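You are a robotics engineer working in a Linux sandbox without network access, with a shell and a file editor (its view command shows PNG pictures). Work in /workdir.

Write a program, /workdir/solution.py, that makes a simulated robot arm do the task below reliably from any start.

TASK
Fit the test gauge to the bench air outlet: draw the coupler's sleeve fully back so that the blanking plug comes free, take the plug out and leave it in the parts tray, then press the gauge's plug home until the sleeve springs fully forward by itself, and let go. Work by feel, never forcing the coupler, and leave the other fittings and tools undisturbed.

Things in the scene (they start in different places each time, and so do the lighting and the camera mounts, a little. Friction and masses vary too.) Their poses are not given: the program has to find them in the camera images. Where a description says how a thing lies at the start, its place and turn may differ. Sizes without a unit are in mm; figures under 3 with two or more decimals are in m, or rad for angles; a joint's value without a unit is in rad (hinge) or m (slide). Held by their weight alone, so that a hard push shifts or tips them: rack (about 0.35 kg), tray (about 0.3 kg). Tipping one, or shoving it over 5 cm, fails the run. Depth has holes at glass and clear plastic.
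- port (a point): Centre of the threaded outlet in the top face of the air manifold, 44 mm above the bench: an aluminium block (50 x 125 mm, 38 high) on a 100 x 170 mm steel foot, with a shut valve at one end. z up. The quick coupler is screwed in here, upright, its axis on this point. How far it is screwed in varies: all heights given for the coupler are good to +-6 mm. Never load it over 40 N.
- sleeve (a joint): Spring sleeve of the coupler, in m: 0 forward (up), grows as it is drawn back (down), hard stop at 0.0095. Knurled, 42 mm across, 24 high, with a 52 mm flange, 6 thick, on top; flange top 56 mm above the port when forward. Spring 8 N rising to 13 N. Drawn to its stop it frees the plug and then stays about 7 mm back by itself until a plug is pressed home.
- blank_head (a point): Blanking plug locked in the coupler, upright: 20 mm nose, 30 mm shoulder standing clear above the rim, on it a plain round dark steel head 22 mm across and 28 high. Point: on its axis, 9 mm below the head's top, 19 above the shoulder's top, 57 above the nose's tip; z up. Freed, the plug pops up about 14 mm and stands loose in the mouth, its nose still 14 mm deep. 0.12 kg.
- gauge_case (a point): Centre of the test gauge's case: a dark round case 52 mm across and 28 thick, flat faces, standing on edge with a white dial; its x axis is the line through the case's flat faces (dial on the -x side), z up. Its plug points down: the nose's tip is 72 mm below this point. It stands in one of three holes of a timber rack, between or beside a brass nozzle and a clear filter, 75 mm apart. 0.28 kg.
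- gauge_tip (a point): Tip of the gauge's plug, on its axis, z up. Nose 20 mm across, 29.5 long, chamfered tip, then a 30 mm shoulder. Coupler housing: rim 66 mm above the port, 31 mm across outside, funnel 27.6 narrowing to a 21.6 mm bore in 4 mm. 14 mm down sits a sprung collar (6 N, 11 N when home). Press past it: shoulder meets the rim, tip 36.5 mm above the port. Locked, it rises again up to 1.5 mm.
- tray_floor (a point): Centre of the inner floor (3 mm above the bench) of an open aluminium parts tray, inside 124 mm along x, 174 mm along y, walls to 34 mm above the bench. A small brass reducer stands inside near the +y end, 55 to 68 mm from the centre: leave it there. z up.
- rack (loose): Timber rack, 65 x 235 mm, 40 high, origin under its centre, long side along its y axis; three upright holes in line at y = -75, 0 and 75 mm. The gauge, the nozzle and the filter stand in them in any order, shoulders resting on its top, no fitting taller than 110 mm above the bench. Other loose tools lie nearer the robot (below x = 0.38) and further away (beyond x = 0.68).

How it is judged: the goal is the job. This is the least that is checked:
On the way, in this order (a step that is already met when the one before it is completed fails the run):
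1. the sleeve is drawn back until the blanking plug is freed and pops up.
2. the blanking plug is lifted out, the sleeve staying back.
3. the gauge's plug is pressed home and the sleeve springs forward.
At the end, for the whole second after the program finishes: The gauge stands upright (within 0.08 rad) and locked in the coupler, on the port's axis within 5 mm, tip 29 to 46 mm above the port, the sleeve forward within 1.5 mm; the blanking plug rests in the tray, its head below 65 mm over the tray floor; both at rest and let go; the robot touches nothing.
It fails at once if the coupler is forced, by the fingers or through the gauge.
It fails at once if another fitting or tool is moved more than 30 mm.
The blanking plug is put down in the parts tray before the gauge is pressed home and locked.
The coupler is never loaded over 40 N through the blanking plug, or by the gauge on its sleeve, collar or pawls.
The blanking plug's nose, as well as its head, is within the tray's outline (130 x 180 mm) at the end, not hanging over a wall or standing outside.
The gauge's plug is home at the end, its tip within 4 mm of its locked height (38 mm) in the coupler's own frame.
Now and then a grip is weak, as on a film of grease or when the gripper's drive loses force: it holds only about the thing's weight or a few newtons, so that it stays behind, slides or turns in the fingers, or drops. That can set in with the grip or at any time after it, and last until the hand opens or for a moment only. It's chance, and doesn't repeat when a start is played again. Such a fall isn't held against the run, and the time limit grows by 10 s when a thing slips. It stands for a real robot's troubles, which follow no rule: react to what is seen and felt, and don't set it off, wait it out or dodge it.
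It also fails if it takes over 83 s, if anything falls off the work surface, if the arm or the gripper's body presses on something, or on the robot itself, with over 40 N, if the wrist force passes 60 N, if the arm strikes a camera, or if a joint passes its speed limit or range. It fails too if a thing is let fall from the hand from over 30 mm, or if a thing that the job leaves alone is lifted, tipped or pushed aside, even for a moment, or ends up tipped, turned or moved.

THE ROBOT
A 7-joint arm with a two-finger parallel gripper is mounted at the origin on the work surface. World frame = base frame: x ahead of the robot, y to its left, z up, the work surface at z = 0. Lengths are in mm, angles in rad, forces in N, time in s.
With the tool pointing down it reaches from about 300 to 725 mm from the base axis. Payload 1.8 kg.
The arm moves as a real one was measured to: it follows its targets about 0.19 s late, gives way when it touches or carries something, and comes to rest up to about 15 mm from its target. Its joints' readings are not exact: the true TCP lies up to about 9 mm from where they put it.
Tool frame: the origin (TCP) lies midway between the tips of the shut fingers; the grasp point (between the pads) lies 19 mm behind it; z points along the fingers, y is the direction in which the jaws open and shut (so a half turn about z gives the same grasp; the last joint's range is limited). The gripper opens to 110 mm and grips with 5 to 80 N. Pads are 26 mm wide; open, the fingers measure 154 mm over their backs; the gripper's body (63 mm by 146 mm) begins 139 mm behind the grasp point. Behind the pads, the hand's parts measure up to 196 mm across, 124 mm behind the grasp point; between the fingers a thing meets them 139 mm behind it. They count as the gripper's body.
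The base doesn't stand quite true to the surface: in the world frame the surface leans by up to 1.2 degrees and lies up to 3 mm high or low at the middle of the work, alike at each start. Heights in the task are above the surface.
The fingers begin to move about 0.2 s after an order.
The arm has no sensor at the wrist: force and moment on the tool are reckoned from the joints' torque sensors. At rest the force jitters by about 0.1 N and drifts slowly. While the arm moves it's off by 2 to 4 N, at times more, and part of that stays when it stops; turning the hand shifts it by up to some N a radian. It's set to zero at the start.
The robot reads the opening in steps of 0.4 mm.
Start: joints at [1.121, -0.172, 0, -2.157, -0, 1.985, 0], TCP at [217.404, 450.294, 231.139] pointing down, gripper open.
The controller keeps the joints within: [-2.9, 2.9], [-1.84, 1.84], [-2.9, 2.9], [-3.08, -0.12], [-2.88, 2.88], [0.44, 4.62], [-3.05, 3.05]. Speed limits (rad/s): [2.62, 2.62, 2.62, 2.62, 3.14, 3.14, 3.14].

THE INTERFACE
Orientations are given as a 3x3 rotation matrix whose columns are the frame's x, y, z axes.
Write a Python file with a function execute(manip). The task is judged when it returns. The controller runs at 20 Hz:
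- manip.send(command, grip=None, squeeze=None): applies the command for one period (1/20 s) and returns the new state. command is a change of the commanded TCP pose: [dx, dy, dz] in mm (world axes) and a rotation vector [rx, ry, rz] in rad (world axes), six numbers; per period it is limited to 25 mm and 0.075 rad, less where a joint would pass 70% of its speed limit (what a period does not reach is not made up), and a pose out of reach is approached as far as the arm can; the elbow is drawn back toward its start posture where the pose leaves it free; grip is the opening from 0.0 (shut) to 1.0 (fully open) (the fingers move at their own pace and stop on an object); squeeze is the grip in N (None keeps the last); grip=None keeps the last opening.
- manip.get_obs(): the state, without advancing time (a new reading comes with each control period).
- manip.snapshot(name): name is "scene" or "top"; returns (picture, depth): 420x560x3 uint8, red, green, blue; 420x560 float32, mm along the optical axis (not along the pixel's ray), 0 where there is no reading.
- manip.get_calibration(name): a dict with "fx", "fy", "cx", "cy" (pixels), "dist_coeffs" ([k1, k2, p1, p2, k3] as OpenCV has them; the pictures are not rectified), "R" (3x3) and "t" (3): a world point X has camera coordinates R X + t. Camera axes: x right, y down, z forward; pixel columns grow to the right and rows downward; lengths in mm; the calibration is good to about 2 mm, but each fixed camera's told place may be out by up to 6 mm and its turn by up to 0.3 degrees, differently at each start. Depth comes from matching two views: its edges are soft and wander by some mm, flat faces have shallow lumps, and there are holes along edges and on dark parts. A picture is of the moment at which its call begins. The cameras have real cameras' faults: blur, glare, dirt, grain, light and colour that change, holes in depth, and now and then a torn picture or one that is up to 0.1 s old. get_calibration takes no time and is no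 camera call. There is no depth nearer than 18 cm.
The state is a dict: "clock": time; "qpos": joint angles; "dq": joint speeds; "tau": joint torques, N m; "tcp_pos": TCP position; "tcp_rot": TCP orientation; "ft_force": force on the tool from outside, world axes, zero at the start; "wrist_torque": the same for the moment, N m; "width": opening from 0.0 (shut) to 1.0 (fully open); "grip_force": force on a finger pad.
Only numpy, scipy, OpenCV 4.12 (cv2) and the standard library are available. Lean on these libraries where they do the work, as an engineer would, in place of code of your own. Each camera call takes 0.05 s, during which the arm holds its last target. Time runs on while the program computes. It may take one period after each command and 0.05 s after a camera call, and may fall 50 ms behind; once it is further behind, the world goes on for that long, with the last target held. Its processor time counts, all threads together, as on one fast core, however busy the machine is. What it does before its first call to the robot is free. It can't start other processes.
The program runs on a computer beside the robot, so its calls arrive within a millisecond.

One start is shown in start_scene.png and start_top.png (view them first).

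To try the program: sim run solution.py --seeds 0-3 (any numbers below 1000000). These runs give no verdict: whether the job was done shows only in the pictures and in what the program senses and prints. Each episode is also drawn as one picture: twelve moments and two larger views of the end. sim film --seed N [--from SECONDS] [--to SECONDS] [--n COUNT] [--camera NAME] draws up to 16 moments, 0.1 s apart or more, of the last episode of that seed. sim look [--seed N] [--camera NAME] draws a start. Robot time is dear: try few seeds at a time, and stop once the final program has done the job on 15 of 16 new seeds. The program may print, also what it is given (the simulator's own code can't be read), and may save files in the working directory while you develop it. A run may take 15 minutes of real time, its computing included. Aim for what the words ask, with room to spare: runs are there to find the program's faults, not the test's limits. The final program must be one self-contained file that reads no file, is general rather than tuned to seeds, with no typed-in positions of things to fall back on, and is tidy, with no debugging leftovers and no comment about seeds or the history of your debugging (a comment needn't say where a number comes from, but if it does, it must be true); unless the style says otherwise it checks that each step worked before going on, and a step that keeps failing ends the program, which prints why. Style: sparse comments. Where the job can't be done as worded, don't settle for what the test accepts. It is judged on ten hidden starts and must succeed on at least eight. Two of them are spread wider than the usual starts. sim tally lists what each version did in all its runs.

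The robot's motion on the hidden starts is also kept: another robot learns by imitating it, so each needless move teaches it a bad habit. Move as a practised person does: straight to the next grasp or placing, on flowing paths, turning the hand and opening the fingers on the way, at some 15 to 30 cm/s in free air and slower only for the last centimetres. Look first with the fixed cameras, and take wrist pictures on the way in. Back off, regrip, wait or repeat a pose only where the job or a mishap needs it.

View /workdir/start_scene.png

View /workdir/start_top.png

```bash
cd /workdir; ls -la; sim --help; sim run --help; sim look --help; sim film --help; nproc; python3 -V
```

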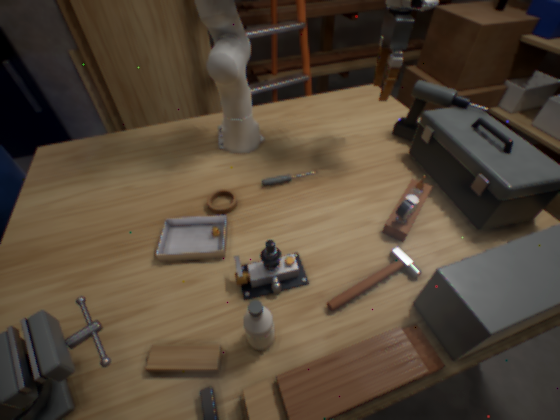

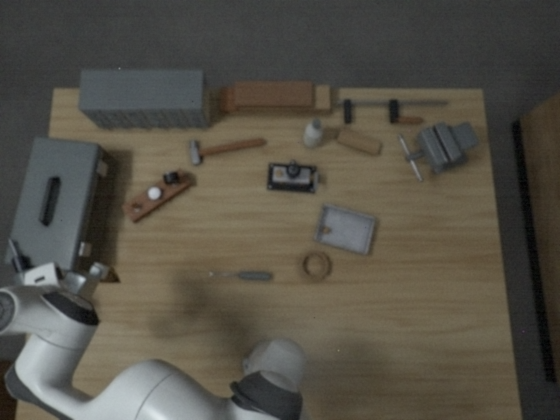

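```text
total 512
drwxr-xr-x  3 agent agent   4096 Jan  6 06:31 .
drwxr-xr-x 23 root  root    4096 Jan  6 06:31 ..
drwxr-xr-x  2 agent agent   4096 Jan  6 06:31 pics
-rw-r--r--  1 agent agent 251406 Jan  1  1970 start_scene.png
-rw-r--r--  1 agent agent 257258 Jan  1  1970 start_top.png
usage: sim [-h] {run,look,film,tally} ...

positional arguments:
  {run,look,film,tally}

options:
  -h, --help            show this help message and exit
usage: sim run [-h] [--seeds SEEDS] [--film] program

positional arguments:
  program

options:
  -h, --help     show this help message and exit
  --seeds SEEDS
  --film
usage: sim look [-h] [--seed SEED] [--camera CAMERA]

options:
  -h, --help       show this help message and exit
  --seed SEED
  --camera CAMERA
usage: sim film [-h] [--seed SEED] [--from START] [--to STOP] [--n N]
                [--camera CAMERA]

options:
  -h, --help       show this help message and exit
  --seed SEED
  --from START
  --to STOP
  --n N
  --camera CAMERA
4
Python 3.13.15
```

```bash
cd /workdir; mkdir -p data; cat > grab.py <<'E'
import numpy as np, pickle, time, os
def execute(manip):
    d={}
    for n in ("scene","top"):
        d[n]=[manip.snapshot(n) for _ in range(4)]
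        d[n+"_cal"]=manip.get_calibration(n)
    d["obs"]=manip.get_obs()
    k=len(os.listdir("/workdir/data"))
    pickle.dump(d,open(f"/workdir/data/g{k}.pkl","wb"))
    print(k,d["scene_cal"],d["top_cal"],d["obs"])
E
time sim run grab.py --seeds 0-1; ls data pics; python3 -c "import matplotlib; print(matplotlib.__version__)"; pip list 2>/dev/null
```

```text
seed 0: ran (1.7 s)
  peaks (forces smoothed over 0.04 s; joint_speed as a share of its limit): {'wrist_N': 0.04, 'joint_speed': 0.0}
  printed:
    1 {'fx': 286.9611111111111, 'fy': 286.9611111111111, 'cx': 279.5, 'cy': 209.5, 'dist_coeffs': array([-0.0058,  0.0002,  0.    ,  0.    ,  0.    ]), 'R': array([[ 0.27857324,  0.96035053,  0.01112655],
           [ 0.73131301, -0.20459712, -0.65063146],
           [-0.62255781,  0.18938551, -0.75931213]]), 't': array([-120.81053266, -292.96171769, 1149.68038809])} {'fx': 384.8016666666667, 'fy': 384.8016666666667, 'cx': 279.5, 'cy': 209.5, 'dist_coeffs': array([-0.05,  0.06,  0.  ,  0.  ,  0.  ]), 'R': array([[-0.02406652, -0.99965436, -0.01058129],
           [-0.97803928,  0.02573538, -0.20682567],
           [ 0.2070265 ,  0.00537134, -0.97832059]]), 't': array([ -17.31680516,  508.93002311, 1219.86407749])} {'clock': 0.4, 'qpos': array([ 1.12100299e+00, -1.71000538e-01,  3.19330485e-06, -2.15813462e+00,
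            4.24991357e-06,  1.98526452e+00, -1.19309132e-05]), 'dq': array([ 2.10305745e-04,  5.28896083e-05,  2.86718812e-04, -1.30025899e-04,
           -2.25741634e-04,  1.00027255e-05, -5.88187299e-04]), 'tau': array([ -0.21772786, -27.34000152,  -0.46146365,  25.33587406,
             0.74216991,   2.87629951,   0.0754369 ]), 'tcp_pos': array([217.14099936, 449.75958935, 230.12376301]), 'tcp_rot': array([[ 4.34766637e-01,  9.00542784e-01, -8.15852396e-04],
           [ 9.00541213e-01, -4.34767402e-01, -1.68215054e-03],
           [-1.86955455e-03, -3.36577550e-06, -9.99998252e-01]]), 'ft_force': array([-0.01765712, -0.18745682,  0.11329197]), 'wrist_torque': array([-0.04522353,  0.01420488,  0.0073697 ]), 'grip_force': 0.0, 'width': 1.001131221719457}
seed 1: ran (1.7 s)
  peaks (forces smoothed over 0.04 s; joint_speed as a share of its limit): {'wrist_N': 0.04, 'joint_speed': 0.0}
  printed:
    0 {'fx': 286.9611111111111, 'fy': 286.9611111111111, 'cx': 279.5, 'cy': 209.5, 'dist_coeffs': array([-0.0058,  0.0002,  0.    ,  0.    ,  0.    ]), 'R': array([[ 0.33085398,  0.94358314,  0.01365701],
           [ 0.69410126, -0.23352095, -0.68094891],
           [-0.6393427 ,  0.234774  , -0.73220357]]), 't': array([-156.0583902 , -274.027941  , 1133.01665326])} {'fx': 384.8016666666667, 'fy': 384.8016666666667, 'cx': 279.5, 'cy': 209.5, 'dist_coeffs': array([-0.05,  0.06,  0.  ,  0.  ,  0.  ]), 'R': array([[-0.03853947, -0.99909639, -0.01791959],
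           [-0.97602523,  0.04148182, -0.21366798],
           [ 0.21421824,  0.00925532, -0.97674197]]), 't': array([   5.87041457,  505.04147638, 1240.57748706])} {'clock': 0.4, 'qpos': array([ 1.12099824e+00, -1.70996219e-01, -3.05378472e-06, -2.15814020e+00,
           -3.65930806e-06,  1.98525845e+00,  7.96852189e-06]), 'dq': array([ 2.15926705e-04, -4.03080907e-04,  9.35010519e-06,  1.30125872e-04,
            5.14257761e-04,  5.24391343e-04,  2.42899007e-05]), 'tau': array([-2.99731607e-01, -2.73623588e+01, -4.44122151e-01,  2.53278378e+01,
            7.74849767e-01,  2.70623849e+00,  1.81098624e-02]), 'tcp_pos': array([217.14567352, 449.75183115, 230.11843969]), 'tcp_rot': array([[ 4.34791502e-01,  9.00530778e-01, -8.17257396e-04],
           [ 9.00529175e-01, -4.34792270e-01, -1.69921953e-03],
           [-1.88553668e-03,  2.84208150e-06, -9.99998222e-01]]), 'ft_force': array([ 0.06452804,  0.09267092, -0.05428814]), 'wrist_torque': array([0.00786165, 0.0034829 , 0.01438839]), 'grip_force': 0.0, 'width': 1.001131221719457}
2 run
data:
g0.pkl
g1.pkl

pics:

real	0m13.740s
user	0m0.047s
sys	0m0.008s
Traceback (most recent call last):
  File "<string>", line 1, in <module>
    import matplotlib; print(matplotlib.__version__)
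    ^^^^^^^^^^^^^^^^^
ModuleNotFoundError: No module named 'matplotlib'
```

```bash
cd /workdir; rm data/*; cat > grab.py <<'E'
import numpy as np, pickle
def execute(manip):
    d={}
    for n in ("scene","top"):
        d[n]=[manip.snapshot(n) for _ in range(5)]
        d[n+"_cal"]=manip.get_calibration(n)
    k="%05d"%(abs(d["top_cal"]["t"][0]*1e4)%1e5)
    pickle.dump(d,open(f"/workdir/data/g{k}.pkl","wb"))
    print("KEY",k)
E
sim run grab.py --seeds 0-11 > log.txt; python3 - <<'E'
import re,os
t=open('/workdir/log.txt').read()
for s,k in re.findall(r'seed (\d+):.*?KEY (\d+)',t,re.S): os.rename(f'/workdir/data/g{k}.pkl',f'/workdir/data/s{s}.pkl')
E
ls data pics; sim look --seed 0; sim look --seed 0 --camera foo
```

```text
data:
s0.pkl
s1.pkl
s10.pkl
s11.pkl
s2.pkl
s3.pkl
s4.pkl
s5.pkl
s6.pkl
s7.pkl
s8.pkl
s9.pkl

pics:
picture: /workdir/pics/look_1.png
refused: cameras: scene, top
```

```bash
cd /workdir; cat > v.py <<'E'
import numpy as np,cv2,pickle
def load(s): return pickle.load(open(f'data/s{s}.pkl','rb'))
if __name__=="__main__":
  for n in('top','scene'):
    ims=[load(s)[n][0][0][:,:,::-1] for s in range(12)]
    cv2.imwrite(f'pics/all_{n}.png',np.vstack([np.hstack(ims[i:i+3]) for i in range(0,12,3)]))
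E
python3 v.py
```

View /workdir/pics/all_top.png

View /workdir/pics/all_scene.png

View /workdir/pics/look_1.png

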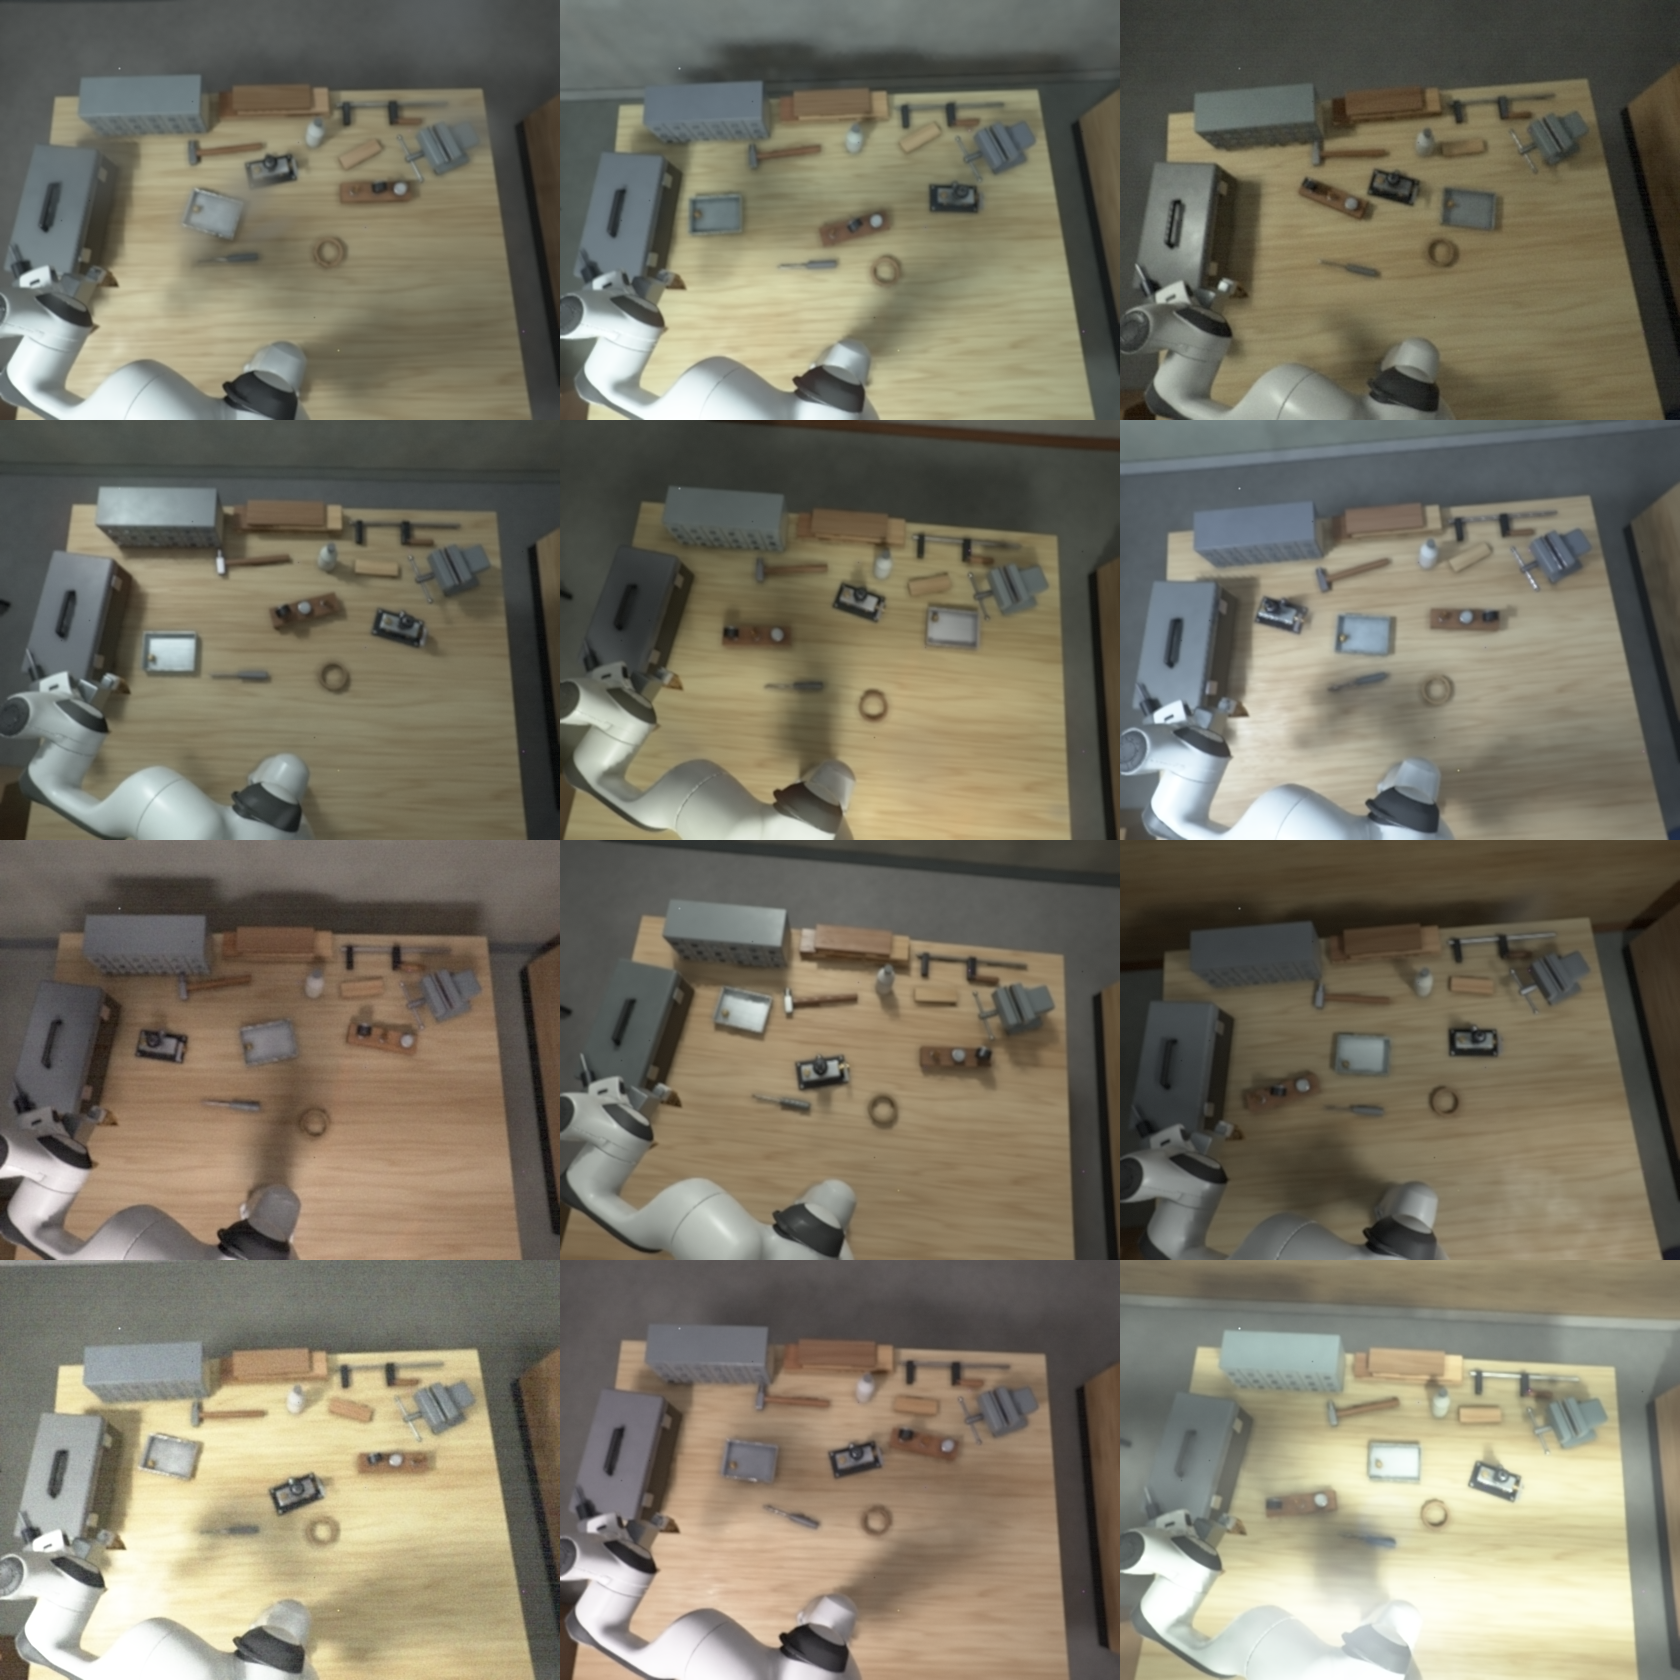

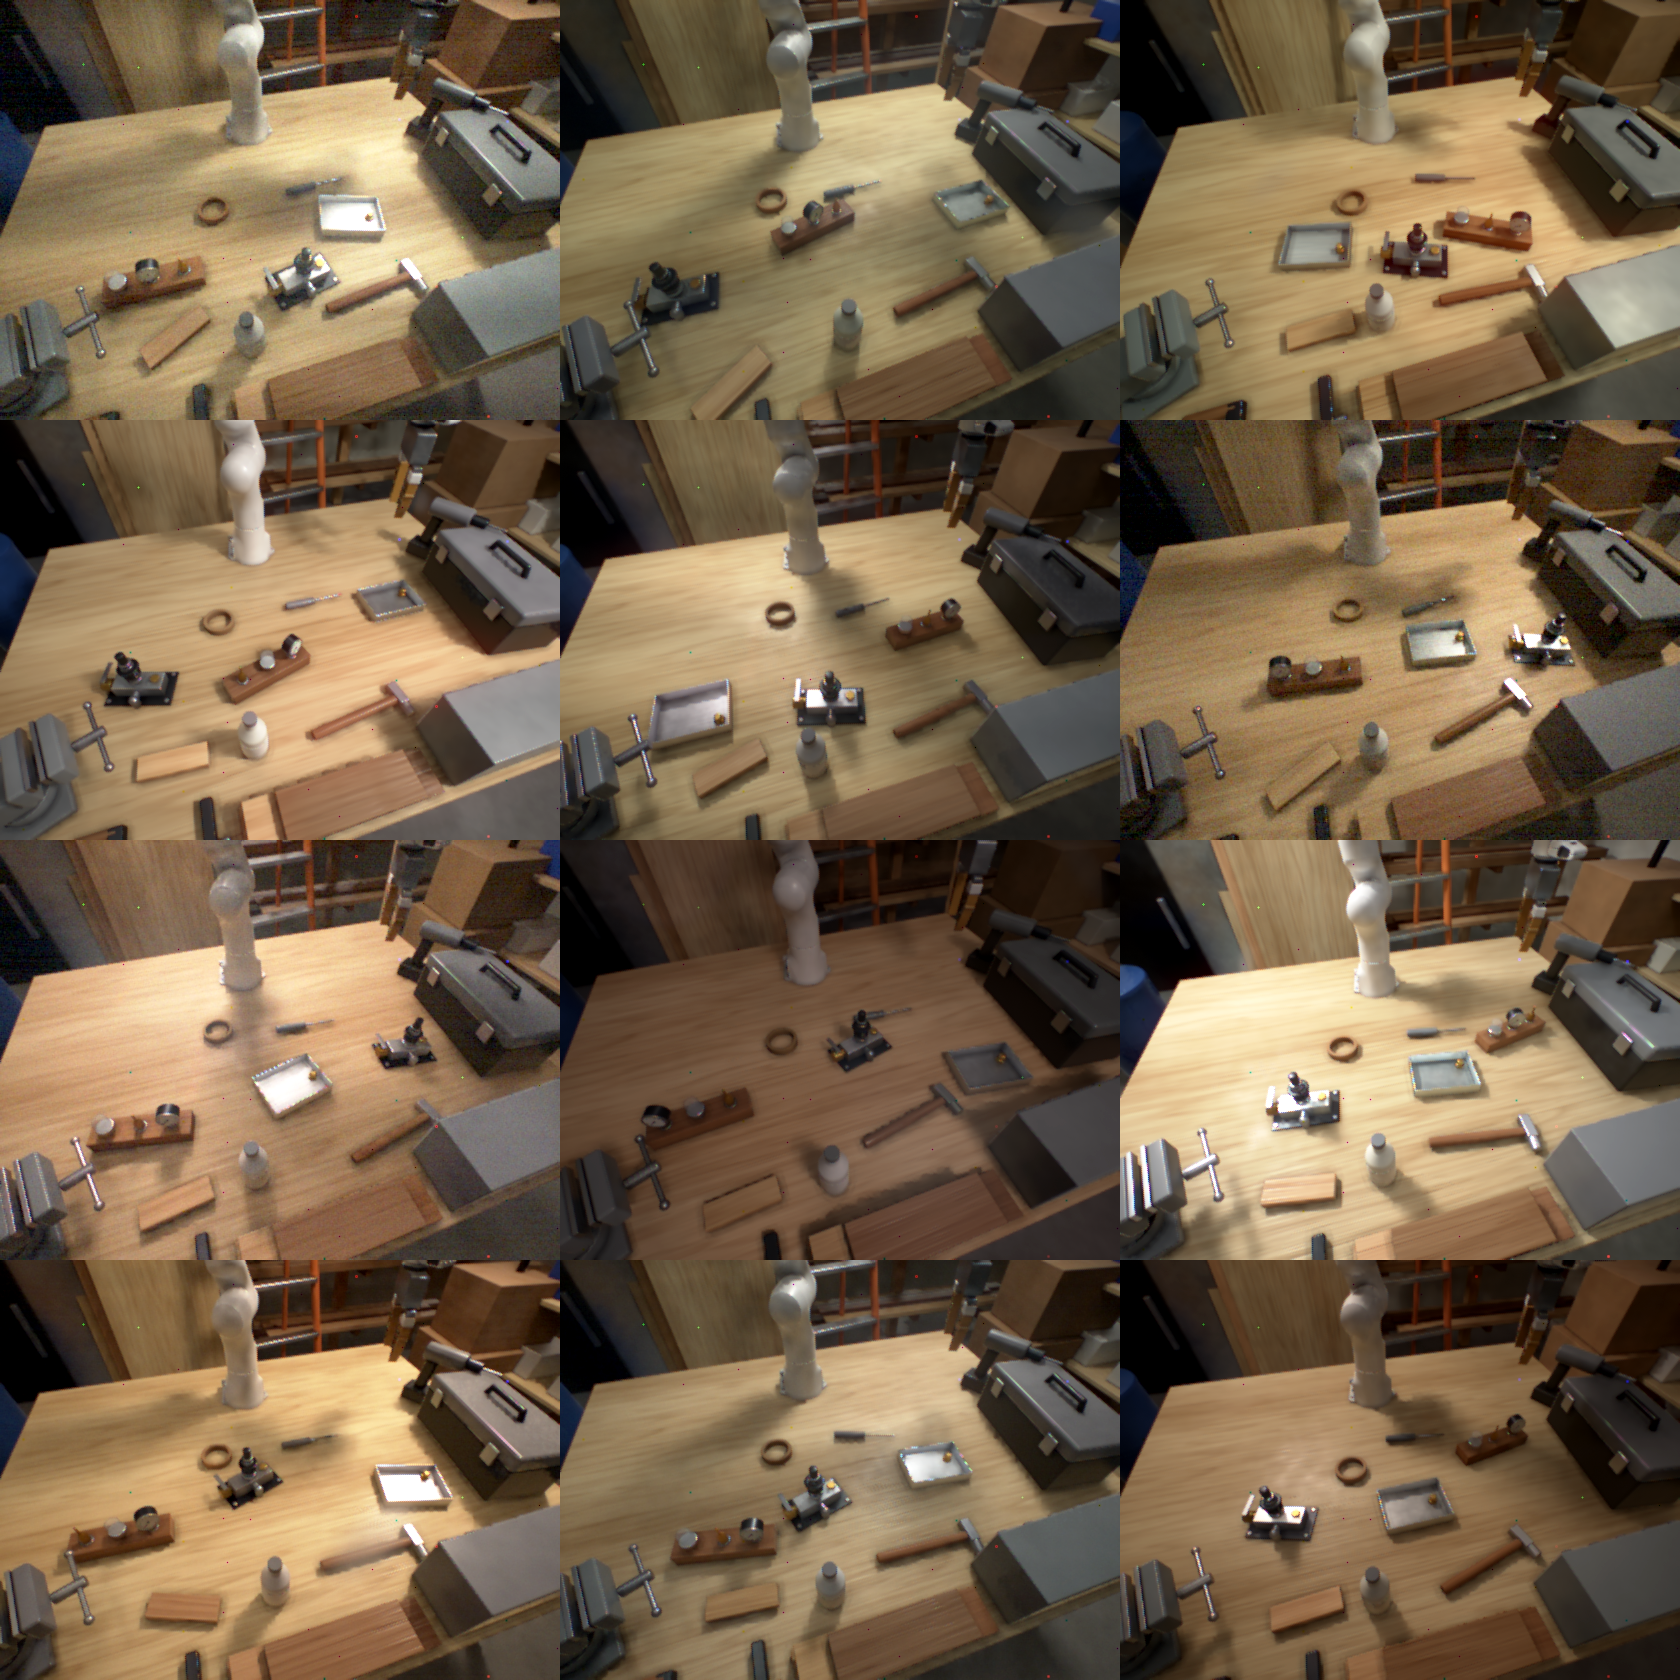

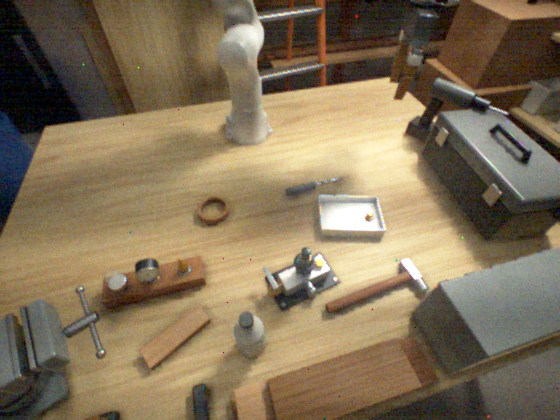

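```bash
cd /workdir; cat >> v.py <<'E'
def cloud(shots,cal):
    D=np.stack([s[1] for s in shots]).astype(float); D[D<=0]=np.nan
    import warnings; warnings.simplefilter('ignore')
    d=np.nanmedian(D,0)
    K=np.array([[cal['fx'],0,cal['cx']],[0,cal['fy'],cal['cy']],[0,0,1]])
    u,v=np.meshgrid(np.arange(560.),np.arange(420.))
    n=cv2.undistortPoints(np.stack([u,v],-1).reshape(-1,1,2),K,np.array(cal['dist_coeffs'])).reshape(420,560,2)
    P=np.dstack([n*d[...,None],d])
    return (P-cal['t'])@cal['R'], np.median(np.stack([s[0] for s in shots]),0).astype(np.uint8)
E
cat > h.py <<'E'
from v import *
rows=[]
for s in (0,1,5,7):
    d=load(s); r=[]
    for n in('top','scene'):
        P,im=cloud(d[n],d[n+'_cal'])
        print(n,-d[n+'_cal']['t']@d[n+'_cal']['R'])
        z=P[...,2]
        c=cv2.applyColorMap(np.clip(np.nan_to_num(z+10)*255/170,0,255).astype(np.uint8),cv2.COLORMAP_TURBO); c[np.isnan(z)]=0
        c=c[120:280,110:450] if n=='top' else c[170:330,70:450]
        r.append(cv2.resize(c,None,fx=2.7,fy=2.7,interpolation=cv2.INTER_NEAREST))
    rows.append(np.hstack(r))
cv2.imwrite('pics/h.png',np.vstack(rows))
E
python3 h.py
```

View /workdir/pics/h.png

```text
top [ 244.79261343  -36.96063213 1298.4947038 ]
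scene [ 963.64380133 -161.65147006  683.70035395]
top [ 227.4051398   -26.56687433 1319.7404895 ]
scene [ 966.22160819 -182.7400543   645.13110805]
top [ 237.30845862  -14.64841504 1310.84698947]
scene [ 969.89590636 -173.73633061  669.4361226 ]
top [ 224.11167422  -35.85859597 1303.6958319 ]
scene [ 957.67369646 -178.50225521  644.55365302]
```

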